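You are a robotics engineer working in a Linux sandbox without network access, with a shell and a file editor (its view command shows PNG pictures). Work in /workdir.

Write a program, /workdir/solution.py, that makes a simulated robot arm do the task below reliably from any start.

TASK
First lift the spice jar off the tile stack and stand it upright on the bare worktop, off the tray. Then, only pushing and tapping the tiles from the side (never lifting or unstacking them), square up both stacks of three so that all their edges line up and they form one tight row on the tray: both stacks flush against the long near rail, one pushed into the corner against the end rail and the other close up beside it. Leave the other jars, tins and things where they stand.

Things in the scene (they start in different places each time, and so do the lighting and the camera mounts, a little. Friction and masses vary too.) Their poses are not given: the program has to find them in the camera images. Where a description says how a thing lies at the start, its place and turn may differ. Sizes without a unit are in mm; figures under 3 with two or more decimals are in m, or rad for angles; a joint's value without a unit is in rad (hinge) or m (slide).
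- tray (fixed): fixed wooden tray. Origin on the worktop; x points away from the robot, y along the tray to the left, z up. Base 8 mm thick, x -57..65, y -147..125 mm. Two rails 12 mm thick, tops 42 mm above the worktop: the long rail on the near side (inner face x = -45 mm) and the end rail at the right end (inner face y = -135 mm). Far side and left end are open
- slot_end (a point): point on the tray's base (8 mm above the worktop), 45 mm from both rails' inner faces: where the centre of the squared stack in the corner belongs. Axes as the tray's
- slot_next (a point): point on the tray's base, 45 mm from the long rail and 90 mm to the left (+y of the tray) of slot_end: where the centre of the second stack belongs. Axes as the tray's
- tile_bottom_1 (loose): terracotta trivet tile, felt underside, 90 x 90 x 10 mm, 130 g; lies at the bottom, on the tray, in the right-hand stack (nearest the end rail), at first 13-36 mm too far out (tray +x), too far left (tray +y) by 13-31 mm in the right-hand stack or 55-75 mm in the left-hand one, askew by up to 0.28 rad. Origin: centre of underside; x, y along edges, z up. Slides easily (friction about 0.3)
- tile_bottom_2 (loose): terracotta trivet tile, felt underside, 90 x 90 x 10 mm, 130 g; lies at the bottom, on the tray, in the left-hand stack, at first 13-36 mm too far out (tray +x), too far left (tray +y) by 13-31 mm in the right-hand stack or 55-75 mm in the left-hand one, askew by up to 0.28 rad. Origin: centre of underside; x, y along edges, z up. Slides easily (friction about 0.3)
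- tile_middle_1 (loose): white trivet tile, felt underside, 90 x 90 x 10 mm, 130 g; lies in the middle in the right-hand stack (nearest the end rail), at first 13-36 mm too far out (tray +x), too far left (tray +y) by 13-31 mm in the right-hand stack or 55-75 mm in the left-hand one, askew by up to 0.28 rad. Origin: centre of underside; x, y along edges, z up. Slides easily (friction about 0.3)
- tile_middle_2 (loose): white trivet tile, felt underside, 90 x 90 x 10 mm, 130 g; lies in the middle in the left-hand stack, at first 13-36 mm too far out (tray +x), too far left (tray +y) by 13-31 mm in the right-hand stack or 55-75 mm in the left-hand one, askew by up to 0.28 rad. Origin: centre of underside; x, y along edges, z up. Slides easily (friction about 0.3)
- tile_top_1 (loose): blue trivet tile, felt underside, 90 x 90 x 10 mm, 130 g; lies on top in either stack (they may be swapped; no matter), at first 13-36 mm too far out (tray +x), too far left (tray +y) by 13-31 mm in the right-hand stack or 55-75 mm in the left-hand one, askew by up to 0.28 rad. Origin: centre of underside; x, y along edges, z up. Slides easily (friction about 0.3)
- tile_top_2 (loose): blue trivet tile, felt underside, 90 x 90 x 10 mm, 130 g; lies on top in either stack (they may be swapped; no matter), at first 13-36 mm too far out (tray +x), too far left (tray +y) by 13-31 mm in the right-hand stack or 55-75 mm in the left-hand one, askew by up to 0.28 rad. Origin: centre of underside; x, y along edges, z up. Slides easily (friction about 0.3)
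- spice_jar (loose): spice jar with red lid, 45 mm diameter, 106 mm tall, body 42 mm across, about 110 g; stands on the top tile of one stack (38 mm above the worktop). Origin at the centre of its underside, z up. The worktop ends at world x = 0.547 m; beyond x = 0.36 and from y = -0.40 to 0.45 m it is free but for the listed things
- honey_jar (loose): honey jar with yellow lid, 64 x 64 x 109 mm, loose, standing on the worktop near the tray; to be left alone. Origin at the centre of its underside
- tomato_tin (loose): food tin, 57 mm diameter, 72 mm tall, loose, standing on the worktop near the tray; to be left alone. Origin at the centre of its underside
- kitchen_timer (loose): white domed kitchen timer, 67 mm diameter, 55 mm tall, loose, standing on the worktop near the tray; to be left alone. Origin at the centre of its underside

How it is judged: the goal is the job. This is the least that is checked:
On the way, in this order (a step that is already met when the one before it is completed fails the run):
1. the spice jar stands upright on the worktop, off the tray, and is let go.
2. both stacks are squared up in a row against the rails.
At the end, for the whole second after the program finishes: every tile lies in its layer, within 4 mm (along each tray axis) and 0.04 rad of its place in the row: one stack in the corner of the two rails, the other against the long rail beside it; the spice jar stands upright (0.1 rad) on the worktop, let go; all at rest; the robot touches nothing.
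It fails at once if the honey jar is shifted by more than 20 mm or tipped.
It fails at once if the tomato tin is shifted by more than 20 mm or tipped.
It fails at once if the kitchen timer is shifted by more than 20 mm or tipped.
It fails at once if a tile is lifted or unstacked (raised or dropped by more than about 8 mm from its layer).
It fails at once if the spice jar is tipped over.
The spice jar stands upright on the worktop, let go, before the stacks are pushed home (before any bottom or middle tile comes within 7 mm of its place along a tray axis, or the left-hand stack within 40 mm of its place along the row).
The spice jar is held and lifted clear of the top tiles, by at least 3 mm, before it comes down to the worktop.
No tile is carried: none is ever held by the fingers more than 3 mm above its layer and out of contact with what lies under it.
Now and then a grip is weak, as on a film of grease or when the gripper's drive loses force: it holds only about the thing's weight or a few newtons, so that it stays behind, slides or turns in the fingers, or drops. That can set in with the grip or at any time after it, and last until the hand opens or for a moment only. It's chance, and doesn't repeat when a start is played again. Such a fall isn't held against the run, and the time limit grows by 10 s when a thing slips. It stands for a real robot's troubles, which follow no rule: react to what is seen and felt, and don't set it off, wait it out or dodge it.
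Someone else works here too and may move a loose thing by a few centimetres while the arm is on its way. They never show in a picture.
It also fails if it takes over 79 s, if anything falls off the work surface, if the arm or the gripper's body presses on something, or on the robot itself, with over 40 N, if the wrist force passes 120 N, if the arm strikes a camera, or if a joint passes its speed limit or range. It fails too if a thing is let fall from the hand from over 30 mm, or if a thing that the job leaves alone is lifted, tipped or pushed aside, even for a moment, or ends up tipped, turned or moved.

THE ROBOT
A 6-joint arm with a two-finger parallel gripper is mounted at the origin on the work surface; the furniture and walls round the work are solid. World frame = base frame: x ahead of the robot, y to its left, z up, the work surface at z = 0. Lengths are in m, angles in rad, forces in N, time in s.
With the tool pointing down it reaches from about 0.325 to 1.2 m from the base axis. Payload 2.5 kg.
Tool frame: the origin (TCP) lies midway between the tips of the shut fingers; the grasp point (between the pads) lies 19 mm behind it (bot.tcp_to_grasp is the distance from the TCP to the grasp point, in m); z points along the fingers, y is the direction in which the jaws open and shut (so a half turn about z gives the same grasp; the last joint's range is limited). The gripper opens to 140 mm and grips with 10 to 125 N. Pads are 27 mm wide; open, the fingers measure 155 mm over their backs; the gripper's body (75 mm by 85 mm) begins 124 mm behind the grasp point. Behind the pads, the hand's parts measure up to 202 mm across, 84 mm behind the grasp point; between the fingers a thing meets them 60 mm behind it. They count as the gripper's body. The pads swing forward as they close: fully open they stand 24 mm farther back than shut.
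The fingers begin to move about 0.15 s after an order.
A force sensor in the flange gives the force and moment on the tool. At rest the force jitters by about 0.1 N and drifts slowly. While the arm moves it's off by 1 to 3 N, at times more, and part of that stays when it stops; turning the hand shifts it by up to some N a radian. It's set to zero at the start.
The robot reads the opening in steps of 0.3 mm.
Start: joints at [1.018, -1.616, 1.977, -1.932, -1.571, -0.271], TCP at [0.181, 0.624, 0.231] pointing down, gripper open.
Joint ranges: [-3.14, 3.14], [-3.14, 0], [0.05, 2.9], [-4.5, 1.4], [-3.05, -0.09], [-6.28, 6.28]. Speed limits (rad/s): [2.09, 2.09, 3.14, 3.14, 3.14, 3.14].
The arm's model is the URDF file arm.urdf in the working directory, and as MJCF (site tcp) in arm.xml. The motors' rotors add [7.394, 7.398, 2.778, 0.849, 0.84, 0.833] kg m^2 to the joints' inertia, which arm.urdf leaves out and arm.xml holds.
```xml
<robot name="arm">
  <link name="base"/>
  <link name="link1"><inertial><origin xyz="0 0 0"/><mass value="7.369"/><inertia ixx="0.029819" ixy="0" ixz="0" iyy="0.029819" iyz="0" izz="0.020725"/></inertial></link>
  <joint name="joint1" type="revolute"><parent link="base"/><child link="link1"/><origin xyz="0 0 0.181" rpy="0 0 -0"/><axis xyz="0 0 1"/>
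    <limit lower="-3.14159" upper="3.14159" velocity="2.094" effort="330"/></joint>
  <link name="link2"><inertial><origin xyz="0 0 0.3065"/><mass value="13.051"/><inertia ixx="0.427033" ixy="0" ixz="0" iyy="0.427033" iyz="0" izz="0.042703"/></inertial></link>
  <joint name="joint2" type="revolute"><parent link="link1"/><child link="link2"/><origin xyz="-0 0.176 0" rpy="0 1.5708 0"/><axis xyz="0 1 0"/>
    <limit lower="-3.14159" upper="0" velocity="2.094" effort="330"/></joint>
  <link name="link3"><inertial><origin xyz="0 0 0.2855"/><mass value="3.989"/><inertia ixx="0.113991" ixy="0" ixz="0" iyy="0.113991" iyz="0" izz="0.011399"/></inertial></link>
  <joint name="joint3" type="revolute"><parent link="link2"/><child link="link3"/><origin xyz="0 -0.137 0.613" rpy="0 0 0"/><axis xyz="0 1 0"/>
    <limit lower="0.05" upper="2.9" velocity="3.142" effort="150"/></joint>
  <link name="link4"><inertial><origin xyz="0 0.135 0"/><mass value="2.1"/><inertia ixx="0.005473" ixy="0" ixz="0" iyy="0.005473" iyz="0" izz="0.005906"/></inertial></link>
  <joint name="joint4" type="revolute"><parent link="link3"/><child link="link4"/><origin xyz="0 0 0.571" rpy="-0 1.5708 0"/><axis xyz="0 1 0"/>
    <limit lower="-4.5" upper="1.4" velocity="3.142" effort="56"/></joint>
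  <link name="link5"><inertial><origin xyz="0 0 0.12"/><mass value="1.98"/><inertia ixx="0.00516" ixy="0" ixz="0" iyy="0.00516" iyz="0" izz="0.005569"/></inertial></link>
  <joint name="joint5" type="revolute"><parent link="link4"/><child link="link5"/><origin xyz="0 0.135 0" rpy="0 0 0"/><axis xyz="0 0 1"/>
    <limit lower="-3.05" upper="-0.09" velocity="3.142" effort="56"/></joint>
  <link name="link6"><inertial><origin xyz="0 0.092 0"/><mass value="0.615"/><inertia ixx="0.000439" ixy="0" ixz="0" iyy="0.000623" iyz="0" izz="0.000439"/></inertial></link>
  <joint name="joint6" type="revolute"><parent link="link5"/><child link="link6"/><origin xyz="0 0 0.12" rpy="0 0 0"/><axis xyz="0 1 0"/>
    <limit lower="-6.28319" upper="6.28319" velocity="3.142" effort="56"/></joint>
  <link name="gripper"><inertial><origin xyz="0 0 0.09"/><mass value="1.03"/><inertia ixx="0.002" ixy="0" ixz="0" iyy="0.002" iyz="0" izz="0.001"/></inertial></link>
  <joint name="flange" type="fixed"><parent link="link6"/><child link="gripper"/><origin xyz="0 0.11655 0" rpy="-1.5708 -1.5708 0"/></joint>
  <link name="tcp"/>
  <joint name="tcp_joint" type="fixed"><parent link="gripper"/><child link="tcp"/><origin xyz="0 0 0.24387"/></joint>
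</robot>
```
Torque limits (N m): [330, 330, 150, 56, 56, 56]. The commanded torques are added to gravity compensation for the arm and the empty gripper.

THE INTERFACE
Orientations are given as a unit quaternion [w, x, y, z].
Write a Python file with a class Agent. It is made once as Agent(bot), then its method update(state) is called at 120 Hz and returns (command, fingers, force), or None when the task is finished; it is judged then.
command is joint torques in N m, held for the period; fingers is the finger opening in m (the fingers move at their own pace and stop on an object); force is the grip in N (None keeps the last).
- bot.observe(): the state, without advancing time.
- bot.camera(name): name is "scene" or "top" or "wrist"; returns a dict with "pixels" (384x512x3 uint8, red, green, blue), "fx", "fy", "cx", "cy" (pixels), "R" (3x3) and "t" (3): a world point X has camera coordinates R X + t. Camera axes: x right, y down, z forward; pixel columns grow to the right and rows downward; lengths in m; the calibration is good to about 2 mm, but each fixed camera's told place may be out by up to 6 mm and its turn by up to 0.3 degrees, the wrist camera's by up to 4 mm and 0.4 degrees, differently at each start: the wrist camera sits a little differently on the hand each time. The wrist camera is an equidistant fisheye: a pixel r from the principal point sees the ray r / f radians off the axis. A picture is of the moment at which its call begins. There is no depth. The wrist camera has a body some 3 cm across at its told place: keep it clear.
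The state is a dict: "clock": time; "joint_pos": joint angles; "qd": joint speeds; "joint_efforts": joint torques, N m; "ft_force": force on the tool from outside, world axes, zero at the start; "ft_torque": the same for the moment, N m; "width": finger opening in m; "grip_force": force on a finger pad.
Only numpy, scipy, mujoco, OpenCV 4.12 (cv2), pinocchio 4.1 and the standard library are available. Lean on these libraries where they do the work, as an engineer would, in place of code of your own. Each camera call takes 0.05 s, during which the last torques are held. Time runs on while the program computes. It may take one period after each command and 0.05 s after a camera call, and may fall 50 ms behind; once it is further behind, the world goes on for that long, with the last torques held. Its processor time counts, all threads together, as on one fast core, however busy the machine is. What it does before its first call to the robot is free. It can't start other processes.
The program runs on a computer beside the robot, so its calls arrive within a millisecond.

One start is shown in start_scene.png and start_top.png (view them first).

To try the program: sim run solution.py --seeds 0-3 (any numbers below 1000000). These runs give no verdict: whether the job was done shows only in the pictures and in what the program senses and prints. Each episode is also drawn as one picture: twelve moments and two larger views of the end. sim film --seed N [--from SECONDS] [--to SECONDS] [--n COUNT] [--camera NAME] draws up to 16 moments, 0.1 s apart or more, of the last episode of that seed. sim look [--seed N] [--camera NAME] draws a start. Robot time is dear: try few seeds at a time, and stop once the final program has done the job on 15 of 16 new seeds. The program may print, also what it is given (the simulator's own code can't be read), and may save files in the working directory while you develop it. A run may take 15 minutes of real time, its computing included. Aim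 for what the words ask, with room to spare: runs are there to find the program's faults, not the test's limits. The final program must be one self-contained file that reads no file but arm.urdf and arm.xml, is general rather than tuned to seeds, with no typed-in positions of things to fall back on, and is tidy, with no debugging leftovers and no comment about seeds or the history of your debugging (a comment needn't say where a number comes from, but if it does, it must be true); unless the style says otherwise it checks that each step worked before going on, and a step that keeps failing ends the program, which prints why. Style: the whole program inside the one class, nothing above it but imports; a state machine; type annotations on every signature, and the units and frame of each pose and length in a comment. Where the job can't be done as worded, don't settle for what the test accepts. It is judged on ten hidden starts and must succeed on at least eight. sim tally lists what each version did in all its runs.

View /workdir/start_scene.png

View /workdir/start_top.png

```bash
cd /workdir; ls -la; cat arm.xml; sim --help; nproc; python -V
```

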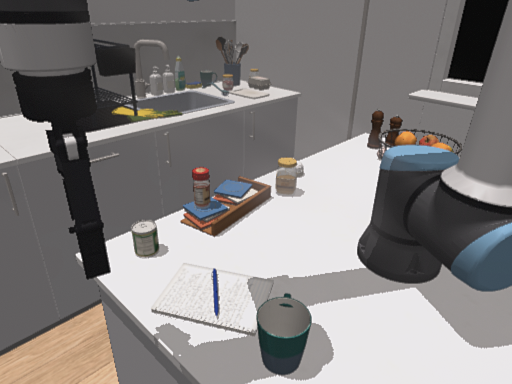

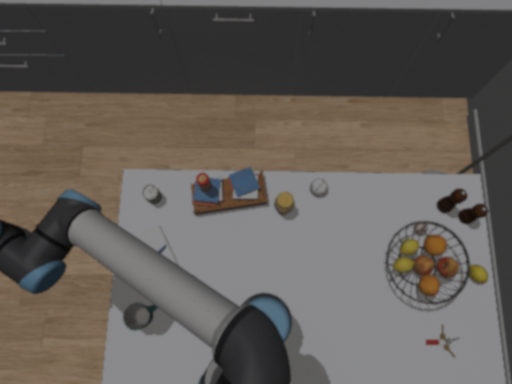

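```text
total 436
drwxr-xr-x  3 agent agent   4096 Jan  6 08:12 .
drwxr-xr-x 23 root  root    4096 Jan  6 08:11 ..
-rw-r--r--  1 agent agent   2862 Jan  1  1970 arm.urdf
-rw-r--r--  1 agent agent   1916 Jan  1  1970 arm.xml
drwxr-xr-x  2 agent agent   4096 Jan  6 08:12 pics
-rw-r--r--  1 agent agent 227863 Jan  1  1970 start_scene.png
-rw-r--r--  1 agent agent 195452 Jan  1  1970 start_top.png
<mujoco model="arm">
  <compiler angle="radian" eulerseq="XYZ"/>
  <worldbody>
    <body name="link1" pos="0 0 0.181" euler="0 0 -0">
      <joint name="joint1" axis="0 0 1" range="-3.14159 3.14159" armature="7.39"/>
      <inertial pos="0 0 0" mass="7.369" fullinertia="0.029819 0.029819 0.020725 0 0 0"/>
      <body name="link2" pos="-0 0.176 0" euler="0 1.5708 0">
        <joint name="joint2" axis="0 1 0" range="-3.14159 0" armature="7.4"/>
        <inertial pos="0 0 0.3065" mass="13.051" fullinertia="0.427033 0.427033 0.042703 0 0 0"/>
        <body name="link3" pos="0 -0.137 0.613" euler="0 0 0">
          <joint name="joint3" axis="0 1 0" range="0.05 2.9" armature="2.78"/>
          <inertial pos="0 0 0.2855" mass="3.989" fullinertia="0.113991 0.113991 0.011399 0 0 0"/>
          <body name="link4" pos="0 0 0.571" euler="-0 1.5708 0">
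            <joint name="joint4" axis="0 1 0" range="-4.5 1.4" armature="0.849"/>
            <inertial pos="0 0.135 0" mass="2.1" fullinertia="0.005473 0.005473 0.005906 0 0 0"/>
            <body name="link5" pos="0 0.135 0" euler="0 0 0">
              <joint name="joint5" axis="0 0 1" range="-3.05 -0.09" armature="0.84"/>
              <inertial pos="0 0 0.12" mass="1.98" fullinertia="0.00516 0.00516 0.005569 0 0 0"/>
              <body name="link6" pos="0 0 0.12" euler="0 0 0">
                <joint name="joint6" axis="0 1 0" range="-6.28319 6.28319" armature="0.833"/>
                <inertial pos="0 0.092 0" mass="0.615" fullinertia="0.000439 0.000623 0.000439 0 0 0"/>
                <body name="gripper" pos="0 0.11655 0" euler="-1.5708 -1.5708 0">
                  <inertial pos="0 0 0.090" mass="1.03" diaginertia="0.002 0.002 0.001"/>
                  <site name="tcp" pos="0 0 0.24387"/>
                </body>
              </body>
            </body>
          </body>
        </body>
      </body>
    </body>
  </worldbody>
</mujoco>usage: sim [-h] {run,look,film,tally} ...

positional arguments:
  {run,look,film,tally}

options:
  -h, --help            show this help message and exit
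4
Python 3.13.15
```

```bash
cd /workdir; for c in run look film tally; do sim $c --help; done; ls pics; sim look --seed 1; sim look --seed 1 --camera wrist; sim look --seed 2 --camera top; ls pics
```

```text
usage: sim run [-h] [--seeds SEEDS] [--film] program

positional arguments:
  program

options:
  -h, --help     show this help message and exit
  --seeds SEEDS
  --film
usage: sim look [-h] [--seed SEED] [--camera CAMERA]

options:
  -h, --help       show this help message and exit
  --seed SEED
  --camera CAMERA
usage: sim film [-h] [--seed SEED] [--from START] [--to STOP] [--n N]
                [--camera CAMERA]

options:
  -h, --help       show this help message and exit
  --seed SEED
  --from START
  --to STOP
  --n N
  --camera CAMERA
usage: sim tally [-h] [program]

positional arguments:
  program

options:
  -h, --help  show this help message and exit
picture: /workdir/pics/look_1.png
picture: /workdir/pics/look_2.png
picture: /workdir/pics/look_3.png
look_1.png
look_2.png
look_3.png
```

View /workdir/pics/look_1.png

View /workdir/pics/look_2.png

View /workdir/pics/look_3.png

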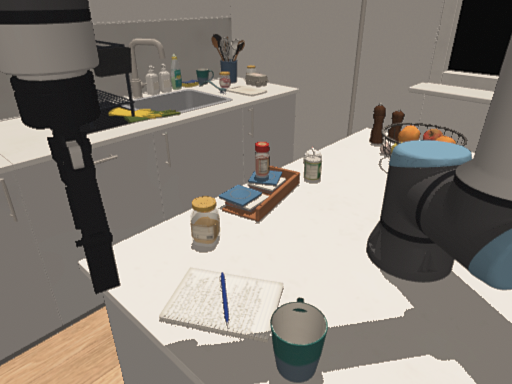

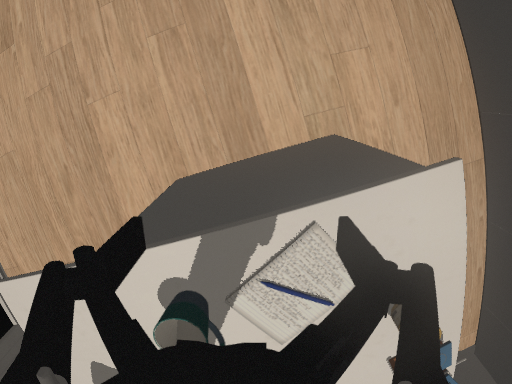

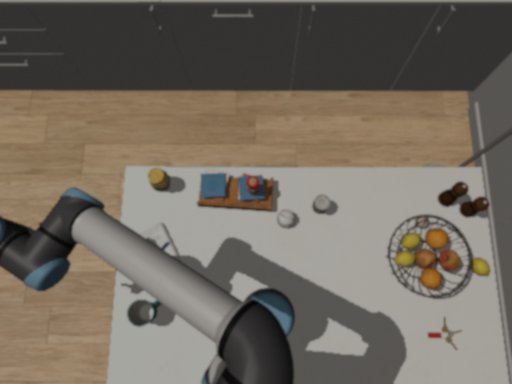

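```bash
mkdir -p /workdir/dev /workdir/data; cd /workdir; cat > dev/probe.py <<'E'
import numpy as np, mujoco, pickle, time, os
from scipy.spatial.transform import Rotation as Ro
class Agent:
    def __init__(s,bot):
        s.bot=bot; s.m=mujoco.MjModel.from_xml_path('arm.xml'); s.m.opt.gravity[:]=0; s.d=mujoco.MjData(s.m)
        s.st=bot.observe(); s.q=np.array(s.st['joint_pos']); s.v=np.zeros(6); s.a=np.zeros(6); s.I=np.zeros(6); s.w=0.14
        s.g=s.run(); s.log=[]; s.pics=[]
    def fk(s,q):
        s.d.qpos[:]=q; mujoco.mj_kinematics(s.m,s.d); mujoco.mj_comPos(s.m,s.d)
        J=np.zeros((6,6)); mujoco.mj_jacSite(s.m,s.d,J[:3],J[3:],0)
        return s.d.site_xpos[0].copy(), s.d.site_xmat[0].reshape(3,3).copy(), J
    def ik(s,p,R,q):
        q=q.copy()
        for i in range(50):
            p0,R0,J=s.fk(q); e=np.r_[p-p0,Ro.from_matrix(R@R0.T).as_rotvec()]
            dq=np.linalg.solve(J,e); q+=dq*min(1,.3/max(1e-9,abs(dq).max()))
            if abs(e).max()<1e-6: break
        return q
    def go(s,p,yaw,T):
        R=Ro.from_euler('z',yaw).as_matrix()@np.diag([1,-1,-1.])
        q0=s.q.copy(); q1=s.ik(np.array(p),R,q0); t0=s.st['clock']; print('q',q1.round(2))
        while True:
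            u=min(1,(s.st['clock']-t0)/T); D=q1-q0
            s.q=q0+D*(10*u**3-15*u**4+6*u**5); s.v=D*(30*u**2-60*u**3+30*u**4)/T; s.a=D*(60*u-180*u**2+120*u**3)/T**2
            yield
            if u>=1: break
        yield from s.wait(.4)
    def wait(s,T):
        t0=s.st['clock']
        while s.st['clock']<t0+T: yield
    def snap(s,n):
        c=s.bot.camera(n); p,R,_=s.fk(s.st['joint_pos']); c=dict(c,name=n,p=p,Rt=R,w=s.st['width']); s.pics.append(c)
        print(n,[round(c[k],1) for k in('fx','fy','cx','cy')],'pos',(-c['R'].T@c['t']).round(4))
        if n=='wrist': print(' intool',(R.T@(-c['R'].T@c['t']-p)).round(4),(R.T@c['R'].T).round(3).tolist(),'err',(s.q-s.st['joint_pos']).round(5),'F',np.round(s.st['ft_force'],2))
        yield
    def run(s):
        print(s.fk(s.q)[1].round(2), s.bot.tcp_to_grasp)
        for n in('top','scene','wrist'): yield from s.snap(n)
        for p,yaw,T in[((.45,.1,.25),np.pi,2.),((.45,.1,.25),np.pi/2,1.5),((.45,.1,.2),0,1.5),((.5,.1,.2),0,1),((.45,0,.2),0,1)]:
            yield from s.go(p,yaw,T); yield from s.snap('wrist')
        for w in (0.06,0):
            s.w=w; yield from s.wait(1.5); yield from s.snap('wrist'); yield from s.snap('scene')
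        pickle.dump((s.pics,s.log),open('data/probe_%d.pkl'%len(os.listdir('data')),'wb'))
    def update(s,st):
        s.st=st
        try: next(s.g)
        except StopIteration: return None
        q=np.array(st['joint_pos']); v=np.array(st['qd'])
        s.d.qpos[:]=q; s.d.qvel[:]=v; mujoco.mj_forward(s.m,s.d); M=np.zeros((6,6)); mujoco.mj_fullM(s.m,s.d,M) if not hasattr(s.d,'qM') else mujoco.mj_fullM(s.m,M,s.d.qM)
        e=s.q-q; s.I+=e/120
        tau=M@(s.a+900*e+55*(s.v-v)+4000*s.I)+s.d.qfrc_bias
        s.log.append(np.r_[st['clock'],q,v,s.q,s.v,s.a,tau,M@s.a+s.d.qfrc_bias,st['ft_force'],st['width'],st['joint_efforts']])
        return tau,s.w,40
E
python -c "import mujoco;print(mujoco.__version__, mujoco.mj_fullM.__doc__)"; python -c "import matplotlib"; time sim run dev/probe.py --seeds 0
```

```text
3.10.0 mj_fullM(m: mujoco._structs.MjModel, d: mujoco._structs.MjData, dst: typing.Annotated[numpy.typing.NDArray[numpy.float64], "[m, n]", "flags.writeable", "flags.c_contiguous"]) -> None

Convert sparse inertia matrix into full (i.e. dense) matrix.

seed 0: stopped at 0.05 s: the program stopped with an error, or used up its computing time (0.05 s)
  peaks (forces smoothed over 0.04 s; joint_speed as a share of its limit): {'wrist_N': 0.01, 'joint_speed': 0.0}
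  printed:
    Traceback (most recent call last):
      File "/workdir/dev/probe.py", line 49, in update
        s.d.qpos[:]=q; s.d.qvel[:]=v; mujoco.mj_forward(s.m,s.d); M=np.zeros((6,6)); mujoco.mj_fullM(s.m,s.d,M) if not hasattr(s.d,'qM') else mujoco.mj_fullM(s.m,M,s.d.qM)
                                                                                                                                              ~~~~~~~~~~~~~~~^^^^^^^^^^^^^^
    TypeError: mj_fullM(): incompatible function arguments. The following argument types are supported:
        1. (m: mujoco._structs.MjModel, d: mujoco._structs.MjData, dst: typing.Annotated[numpy.typing.NDArray[numpy.float64], "[m, n]", "flags.writeable", "flags.c_contiguous"]) -> None
    
    Invoked with: <mujoco._structs.MjModel object at 0x7f81ef5589b0>, array([[0., 0., 0., 0., 0., 0.],
           [0., 0., 0., 0., 0., 0.],
           [0., 0., 0., 0., 0., 0.],
           [0., 0., 0., 0., 0., 0.],
           [0., 0., 0., 0., 0., 0.],
           [0., 0., 0., 0., 0., 0.]]), array([ 1.03415249e+01,  1.32002162e+01, -1.14421720e+00,  5.77350581e+00,
            1.74521430e+00,  2.64373810e-01,  9.63420171e-01,  4.01102933e-01,
            2.23731044e-01,  4.69824610e-02,  8.97156150e-01,  1.55718786e-07,
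            8.48971833e-07,  8.11817319e-07,  1.68576005e-01,  8.34623000e-01,
           -1.98131262e-08,  6.54603031e-08,  1.31593238e-07, -6.92977219e-08,
           -1.62299794e-03])
    [[ 0.28  0.96 -0.  ]
     [ 0.96 -0.28 -0.  ]
     [-0.   -0.   -1.  ]] 0.0188
    top [434.2, 434.2, 258.2, 195.8] pos [0.0421 0.0355 1.5436]
1 run
Traceback (most recent call last):
  File "<string>", line 1, in <module>
    import matplotlib
ModuleNotFoundError: No module named 'matplotlib'

real	0m2.495s
user	0m0.022s
sys	0m0.011s
```

```bash
cd /workdir; sed -i "s/ if not hasattr(s.d,'qM') else mujoco.mj_fullM(s.m,M,s.d.qM)//" dev/probe.py; time sim run dev/probe.py --seeds 0; ls data pics
```

```text
seed 0: ran (14.07 s)
  peaks (forces smoothed over 0.04 s; joint_speed as a share of its limit): {'wrist_N': 1.69, 'joint_speed': 0.9}
  printed:
    [[ 0.28  0.96 -0.  ]
     [ 0.96 -0.28 -0.  ]
     [-0.   -0.   -1.  ]] 0.0188
    top [434.2, 434.2, 258.2, 195.8] pos [0.0421 0.0355 1.5436]
    scene [377.4, 377.4, 256.4, 184.3] pos [-0.2462  0.7466  0.5376]
    wrist [308.4, 308.4, 256.1, 187.5] pos [0.2121 0.7014 0.4544]
     intool [ 0.083   0.0087 -0.2243] [[0.0, -0.968, -0.25], [1.0, 0.0, -0.0], [0.0, -0.25, 0.968]] err [ 3.0e-05 -4.0e-05 -1.0e-04 -4.0e-05 -1.1e-04 -4.0e-05] F [ 0.1  -0.09  0.03]
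    q [-0.17 -1.99  2.22 -1.8  -1.57 -3.31]
    wrist [308.4, 308.4, 256.1, 187.5] pos [0.367  0.1087 0.4743]
     intool [ 0.083   0.0087 -0.2243] [[0.0, -0.968, -0.25], [1.0, 0.0, -0.0], [0.0, -0.25, 0.968]] err [4.e-05 2.e-05 1.e-05 0.e+00 1.e-05 3.e-05] F [-6.82 -5.12 -1.31]
    q [-0.17 -1.99  2.22 -1.8  -1.57 -1.74]
    wrist [308.4, 308.4, 256.1, 187.5] pos [0.4587 0.183  0.4743]
     intool [ 0.083   0.0087 -0.2243] [[0.0, -0.968, -0.25], [1.0, 0.0, -0.0], [0.0, -0.25, 0.968]] err [-0.e+00  2.e-05  1.e-05 -0.e+00  0.e+00 -4.e-05] F [-1.72  1.16 -0.29]
    q [-0.17 -1.96  2.29 -1.91 -1.57 -0.17]
    wrist [308.4, 308.4, 256.1, 187.5] pos [0.533  0.0913 0.4243]
     intool [ 0.083   0.0087 -0.2243] [[-0.0, -0.968, -0.25], [1.0, 0.0, -0.0], [0.0, -0.25, 0.968]] err [-0.e+00  1.e-05  0.e+00  2.e-05  2.e-05 -4.e-05] F [ 4.18 -4.21 -0.39]
    q [-0.15 -1.86  2.23 -1.95 -1.57 -0.15]
    wrist [308.4, 308.4, 256.1, 187.5] pos [0.583  0.0913 0.4243]
     intool [ 0.083   0.0087 -0.2243] [[0.0, -0.968, -0.25], [1.0, 0.0, -0.0], [0.0, -0.25, 0.968]] err [ 3.e-05 -2.e-05 -0.e+00  1.e-05 -1.e-05  4.e-05] F [ 4.72 -4.28 -0.37]
    q [-0.4  -1.98  2.31 -1.9  -1.57 -0.4 ]
    wrist [308.4, 308.4, 256.1, 187.5] pos [ 0.533  -0.0087  0.4243]
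     intool [ 0.083   0.0087 -0.2243] [[0.0, -0.968, -0.25], [1.0, 0.0, -0.0], [0.0, -0.25, 0.968]] err [ 4.e-05 -1.e-05 -2.e-05 -2.e-05  1.e-05  3.e-05] F [ 3.89 -4.91 -0.08]
    wrist [308.4, 308.4, 256.1, 187.5] pos [ 0.533  -0.0087  0.4243]
     intool [ 0.083   0.0087 -0.2243] [[-0.0, -0.968, -0.25], [1.0, 0.0, -0.0], [0.0, -0.25, 0.968]] err [-0.e+00 -0.e+00  2.e-05 -2.e-05 -1.e-05 -1.e-05] F [ 3.96 -5.2   0.29]
    scene [377.4, 377.4, 256.4, 184.3] pos [-0.2462  0.7466  0.5376]
    wrist [308.4, 308.4, 256.1, 187.5] pos [ 0.533  -0.0087  0.4243]
     intool [ 0.083   0.0087 -0.2243] [[-0.0, -0.968, -0.25], [1.0, 0.0, -0.0], [0.0, -0.25, 0.968]] err [ 1.e-05 -0.e+00  2.e-05 -2.e-05 -2.e-05  1.e-05] F [ 4.07 -4.76 -0.19]
    scene [377.4, 377.4, 256.4, 184.3] pos [-0.2462  0.7466  0.5376]
seed 0 drawn, picture: /workdir/pics/film_2_0.png
1 run
data:
probe_0.pkl

pics:
film_2_0.png
look_1.png
look_2.png
look_3.png

real	0m23.572s
user	0m0.038s
sys	0m0.004s
```

```bash
cd /workdir; cat > dev/v.py <<'E'
import pickle,cv2,numpy as np
P,L=pickle.load(open('data/probe_0.pkl','rb')); L=np.array(L)
W=[c['pixels'][...,::-1] for c in P[3:]]
cv2.imwrite('pics/a.png',np.vstack([np.hstack(W[0:3]),np.hstack(W[3:6]),np.hstack(W[6:9])]))
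cv2.imwrite('pics/b.png',cv2.resize(W[2],None,fx=3,fy=3,interpolation=cv2.INTER_CUBIC))
np.set_printoptions(precision=3,suppress=True,linewidth=200)
for r in L[:1000:25]: print(round(r[0],2),'e',(r[13:19]-r[1:7])*1e3,'v',r[7:13],'res',(r[31:37]-r[37:43]).round(1),r[43:46].round(1))
for r in L[-380::12]: print(r[0].round(2),r[46])
E
python dev/v.py
```

View /workdir/pics/a.png

View /workdir/pics/b.png

```text
0.0 e [0. 0. 0. 0. 0. 0.] v [ 0.    -0.    -0.001 -0.    -0.001 -0.   ] res [-0.3  0.3  0.3  0.   0.   0. ] [0. 0. 0.]
0.36 e [-0.026  0.019  0.035 -0.001  0.085 -0.026] v [-0.123 -0.039  0.025  0.013 -0.    -0.315] res [-0.5 -0.1 -0.   0.   0.  -0.1] [-1.7  1.2 -0.1]
0.57 e [-0.068  0.003  0.042  0.016  0.051 -0.234] v [-0.439 -0.137  0.089  0.048 -0.    -1.124] res [-2.1 -1.5  0.2  0.   0.  -0.6] [-2.   2.3 -1.8]
0.78 e [-0.103 -0.04   0.047  0.032  0.041 -0.308] v [-0.781 -0.245  0.159  0.085  0.    -1.999] res [-3.7 -1.3  0.3  0.1  0.  -1.1] [-4.2  2.   0.4]
0.98 e [-0.07  -0.061  0.026  0.007  0.035 -0.247] v [-1.027 -0.322  0.21   0.113  0.001 -2.629] res [-4.8 -2.4  0.1  0.   0.  -1.3] [-3.5  0.4 -1.3]
1.19 e [-0.123 -0.009  0.019 -0.022 -0.015 -0.331] v [-1.107 -0.347  0.225  0.12   0.    -2.832] res [-5.5 -2.3  0.3  0.  -0.  -1.7] [-3.5 -1.1 -0.3]
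1.4 e [-0.032 -0.    -0.002 -0.008 -0.041 -0.058] v [-0.999 -0.314  0.202  0.109 -0.    -2.556] res [-4.8 -1.3  0.7  0.1 -0.  -1.4] [-5.1 -1.6 -0.6]
1.61 e [ 0.066  0.035  0.006 -0.002  0.002  0.225] v [-0.731 -0.23   0.149  0.08   0.001 -1.871] res [-3.5 -0.9  0.4  0.1 -0.  -1. ] [-6.  -4.4  0.1]
1.82 e [ 0.045  0.037 -0.019  0.009 -0.032  0.26 ] v [-0.383 -0.12   0.077  0.043 -0.    -0.982] res [-2.6 -1.1  0.4 -0.  -0.  -0.6] [-6.4 -6.2 -0.7]
2.02 e [ 0.109  0.043 -0.022 -0.025  0.007  0.343] v [-0.086 -0.027  0.018  0.01   0.001 -0.218] res [-0.2 -0.1 -0.2 -0.1 -0.  -0.2] [-6.6 -5.5 -1. ]
2.23 e [ 0.094  0.024 -0.003 -0.019 -0.022  0.263] v [-0.001 -0.001 -0.     0.001  0.    -0.   ] res [ 0.3  0.3  0.2 -0.1 -0.   0. ] [-6.9 -4.9 -1.2]
2.44 e [ 0.054  0.001 -0.006  0.01   0.033  0.108] v [ 0.001  0.001 -0.001 -0.001 -0.     0.001] res [ 0.  -0.7  0.1  0.   0.   0. ] [-6.9 -5.1 -1.1]
2.7 e [-0.006 -0.003  0.041  0.025  0.022  0.092] v [-0.     0.     0.001  0.    -0.     0.032] res [ 0.  -0.4 -0.1 -0.   0.   0.1] [-6.7 -5.2 -1.3]
2.91 e [ 0.019  0.012 -0.     0.014 -0.004  0.056] v [-0.001  0.001  0.001  0.    -0.     0.633] res [ 0.6 -0.4 -0.2 -0.   0.   0.3] [-6.1 -5.6 -0.3]
3.12 e [-0.013  0.01  -0.007 -0.016  0.017  0.28 ] v [-0.    -0.     0.    -0.001 -0.001  1.434] res [-0.1  0.2 -0.2  0.   0.1  0.8] [-6.2 -4.  -0.6]
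3.32 e [ 0.02   0.018 -0.006 -0.005  0.004  0.247] v [-0.     0.    -0.    -0.    -0.     1.915] res [ 0.3 -0.2 -0.  -0.   0.   1. ] [-5.4 -2.8 -0.6]
3.53 e [ 0.003  0.003 -0.01   0.018 -0.013  0.068] v [-0.    -0.     0.001 -0.001 -0.     1.833] res [ 0.   0.2 -0.2  0.   0.   0.9] [-4.  -0.  -1.3]
3.74 e [-0.023  0.016  0.006 -0.005  0.033 -0.034] v [0.001 0.    0.    0.001 0.    1.228] res [-0.6  0.2 -0.1 -0.   0.   0.7] [-3.3  0.2 -0.5]
3.95 e [-0.007 -0.01  -0.016  0.003 -0.019 -0.252] v [-0.001  0.001 -0.001  0.    -0.     0.419] res [ 0.5 -0.5  0.1  0.  -0.   0.2] [-2.3  0.7 -0.3]
4.16 e [ 0.018  0.011  0.001  0.01   0.017 -0.255] v [ 0.     0.001  0.001 -0.     0.    -0.   ] res [ 0.1 -0.7 -0.3  0.  -0.   0.1] [-1.9  0.7 -0.1]
4.37 e [ 0.004 -0.018  0.001 -0.018  0.003 -0.134] v [-0.     0.    -0.    -0.001  0.    -0.001] res [ 0.1 -0.2  0.1  0.  -0.   0. ] [-1.8  1.  -0.3]
4.62 e [ 0.091  0.004 -0.012  0.128 -0.076  0.038] v [ 0.    -0.001 -0.    -0.001  0.     0.   ] res [ 0.6  0.7  0.2  0.2 -0.1  0.1] [-2.   0.7 -0.3]
4.83 e [ 0.005  0.028 -0.024 -0.045  0.031  0.003] v [-0.001  0.009  0.023 -0.031 -0.     0.476] res [ 0.8  0.  -0.1 -0.1  0.   0.2] [-1.6  0.4 -0.2]
5.04 e [ 0.007  0.011 -0.001 -0.046 -0.034  0.246] v [-0.     0.024  0.062 -0.085 -0.     1.287] res [ 0.1  0.5 -0.1 -0.1 -0.   0.7] [-0.3 -0.3  0.3]
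5.25 e [-0.02   0.003 -0.007 -0.037  0.01   0.253] v [-0.001  0.035  0.09  -0.123 -0.     1.86 ] res [ 0.1 -0.2 -0.5 -0.2  0.   0.9] [ 0.8 -2.1  0.2]
5.46 e [-0.015  0.017  0.024 -0.006  0.023  0.12 ] v [-0.     0.036  0.09  -0.124 -0.001  1.897] res [ 0.1  0.3  0.3 -0.1  0.1  1. ] [ 2.3 -1.8  0. ]
5.67 e [ 0.024  0.01  -0.007  0.001 -0.022  0.008] v [ 0.     0.027  0.065 -0.092  0.     1.38 ] res [ 0.  -0.2  0.1 -0.1 -0.   0.8] [ 5.1 -3.4  0.5]
5.88 e [ 0.031  0.018 -0.023  0.029  0.01  -0.193] v [ 0.001  0.012  0.028 -0.04   0.     0.573] res [-0.  -0.4 -0.3  0.  -0.   0.3] [ 4.6 -4.7 -0. ]
6.08 e [-0.015 -0.023 -0.005  0.028  0.02  -0.275] v [ 0.     0.001  0.    -0.001 -0.001  0.015] res [-0.1 -0.3  0.1  0.   0.   0. ] [ 4.2 -4.  -0.4]
6.29 e [-0.003 -0.025 -0.016  0.016 -0.012 -0.193] v [ 0.001  0.     0.     0.    -0.    -0.001] res [-0.3 -0.5 -0.2 -0.  -0.  -0. ] [ 4.2 -4.5 -0.4]
6.5 e [ 0.002  0.009  0.006  0.009  0.007 -0.046] v [ 0.001 -0.001  0.    -0.    -0.     0.   ] res [-0.3  0.5 -0.1  0.  -0.  -0. ] [ 4.3 -4.1 -0.4]
6.76 e [-0.031  0.02  -0.002 -0.005  0.018 -0.003] v [ 0.011  0.065 -0.041 -0.025  0.     0.011] res [ 0.   0.3  0.1  0.   0.  -0. ] [ 3.1 -4.2 -0.2]
6.97 e [ 0.014 -0.009  0.016 -0.002 -0.019 -0.004] v [ 0.029  0.173 -0.107 -0.065  0.001  0.03 ] res [ 0.1  0.8 -0.3 -0.1 -0.1 -0. ] [ 3.1 -4.8 -0.2]
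7.18 e [ 0.005  0.012 -0.017 -0.03  -0.014 -0.01 ] v [ 0.03   0.182 -0.113 -0.069  0.001  0.03 ] res [ 0.8  0.4 -0.1 -0.  -0.   0. ] [ 4.  -4.1 -0.1]
7.38 e [ 0.007 -0.019 -0.012 -0.038  0.012  0.002] v [ 0.014  0.08  -0.048 -0.03  -0.     0.013] res [ 0.  -0.4 -0.7 -0.1  0.   0. ] [ 4.6 -4.9 -0.3]
7.59 e [-0.004  0.015  0.    -0.004  0.002  0.004] v [-0.001  0.001  0.001 -0.001 -0.     0.   ] res [ 0.5 -0.1 -0.3  0.   0.  -0. ] [ 4.5 -4.5 -0.4]
7.8 e [ 0.015 -0.007  0.005  0.015 -0.008  0.002] v [-0.    -0.    -0.001  0.     0.    -0.001] res [ 0.2  0.3  0.3  0.  -0.   0.1] [ 4.8 -4.3 -0.4]
8.06 e [ 0.021 -0.09  -0.067 -0.078 -0.017  0.036] v [-0.     0.001  0.001  0.003 -0.     0.   ] res [ 0.5 -1.9 -1.1 -0.3 -0.   0. ] [ 4.9 -4.3 -0.5]
8.27 e [-0.052 -0.008  0.024  0.045  0.026 -0.045] v [-0.2   -0.105  0.064  0.041  0.001 -0.2  ] res [-1.1 -0.6 -0.1  0.  -0.  -0.1] [ 4.5 -3.3 -0.2]
8.48 e [-0.039 -0.003  0.023  0.015  0.036 -0.059] v [-0.433 -0.227  0.139  0.088  0.001 -0.435] res [-2.3 -0.5  0.2  0.1 -0.  -0.2] [ 4.4 -4.5  0.2]
9.35 0.139878
9.45 0.139878
9.6 0.139878
9.7 0.137826
9.8 0.113544
9.9 0.088578
10.0 0.063612
10.1 0.05985
10.2 0.05985
10.3 0.05985
10.4 0.05985
10.5 0.05985
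10.6 0.05985
10.7 0.05985
10.8 0.05985
10.9 0.05985
11.0 0.05985
11.2 0.05985
11.3 0.05985
11.4 0.03762
11.5 0.012654
11.6 0.0
11.7 0.0
11.8 0.0
11.9 0.0
12.0 0.0
12.1 0.0
12.2 0.0
12.3 0.0
12.4 0.0
12.5 0.0
12.6 0.0
```

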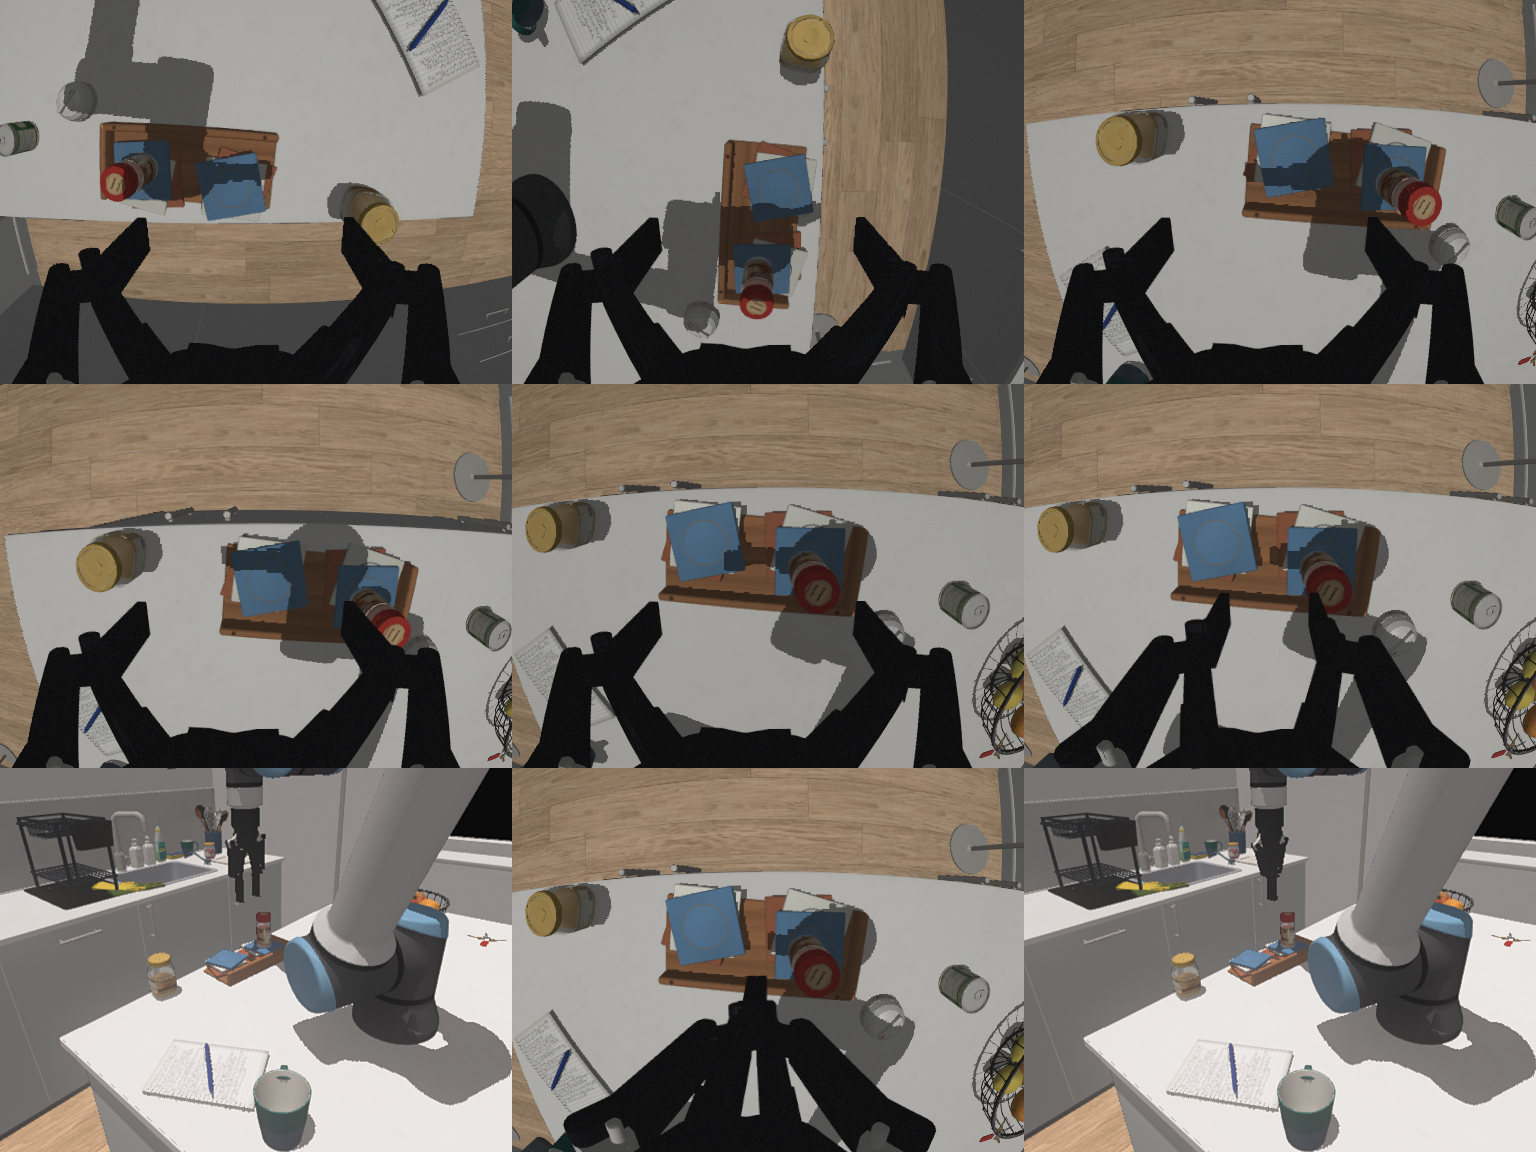

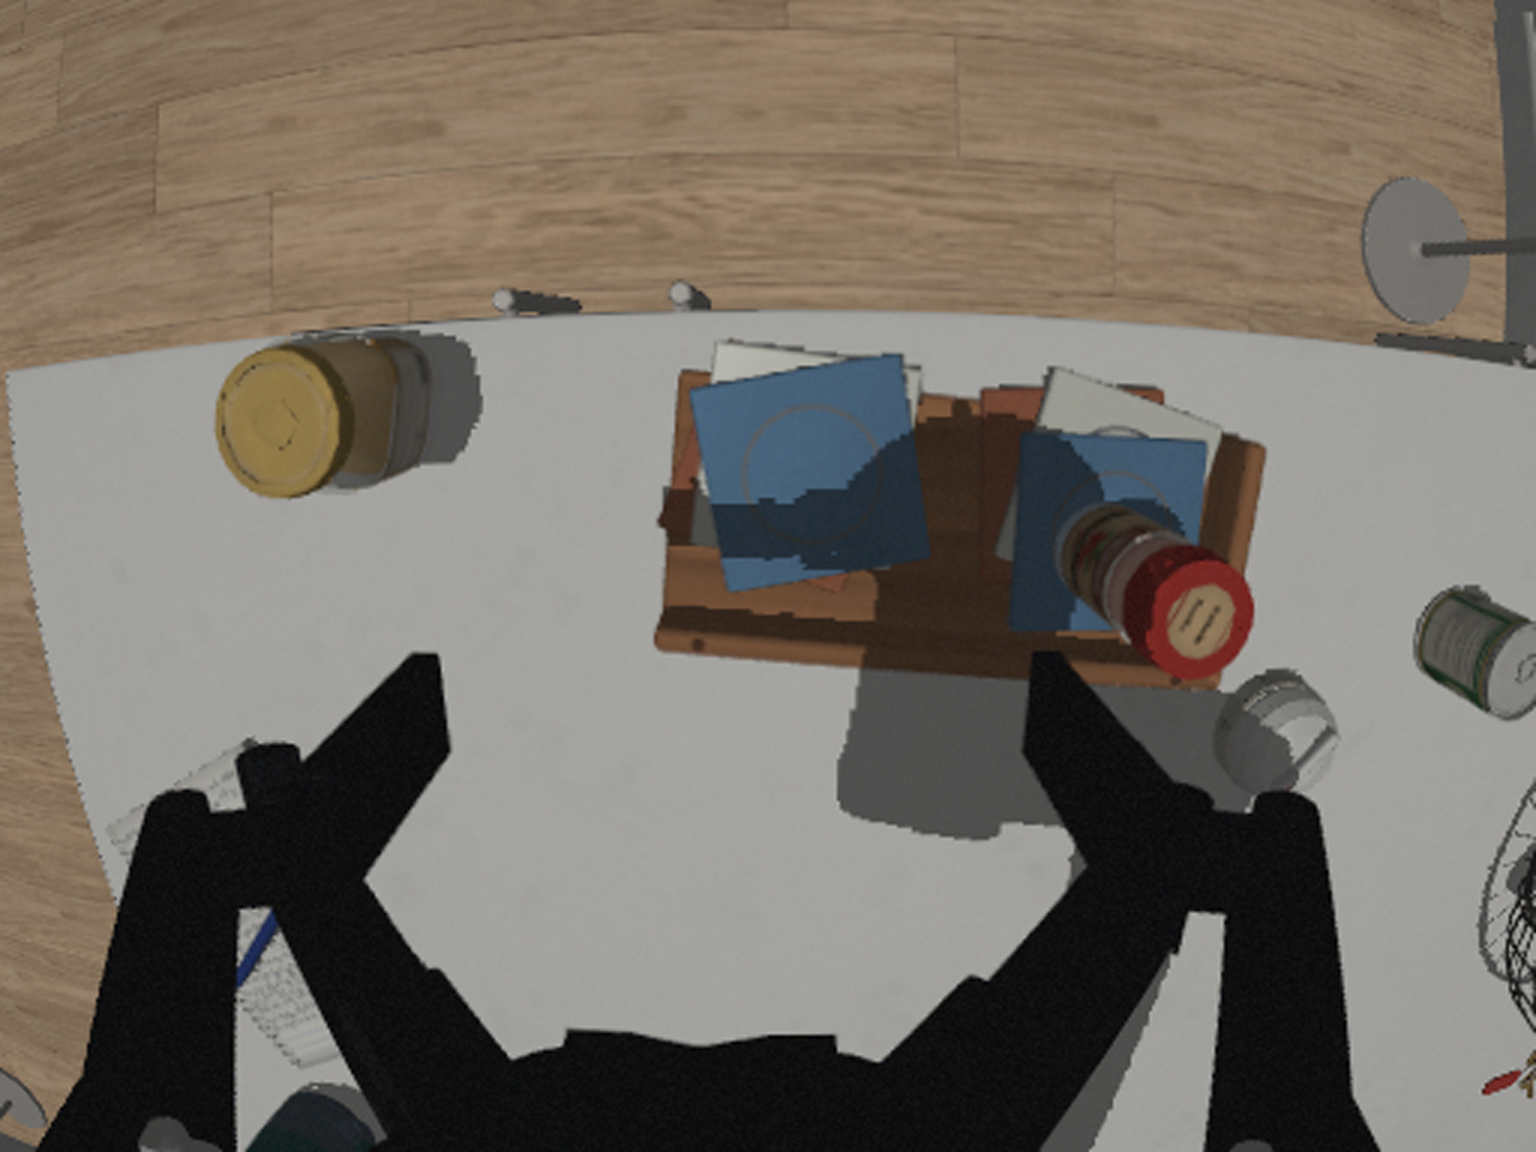

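```bash
cd /workdir; for i in $(seq 3 18); do f=$(sim look --seed $i --camera top | cut -d' ' -f2); cp $f data/top_$i.png; done; python -c "
import cv2,numpy as np
I=[cv2.resize(cv2.imread(f'data/top_{i}.png')[145:265,100:400],None,fx=1.6,fy=1.6,interpolation=cv2.INTER_CUBIC) for i in range(3,19)]
cv2.imwrite('pics/a.png',np.vstack([np.hstack(I[i:i+4]) for i in range(0,16,4)]))"
```

View /workdir/pics/a.png

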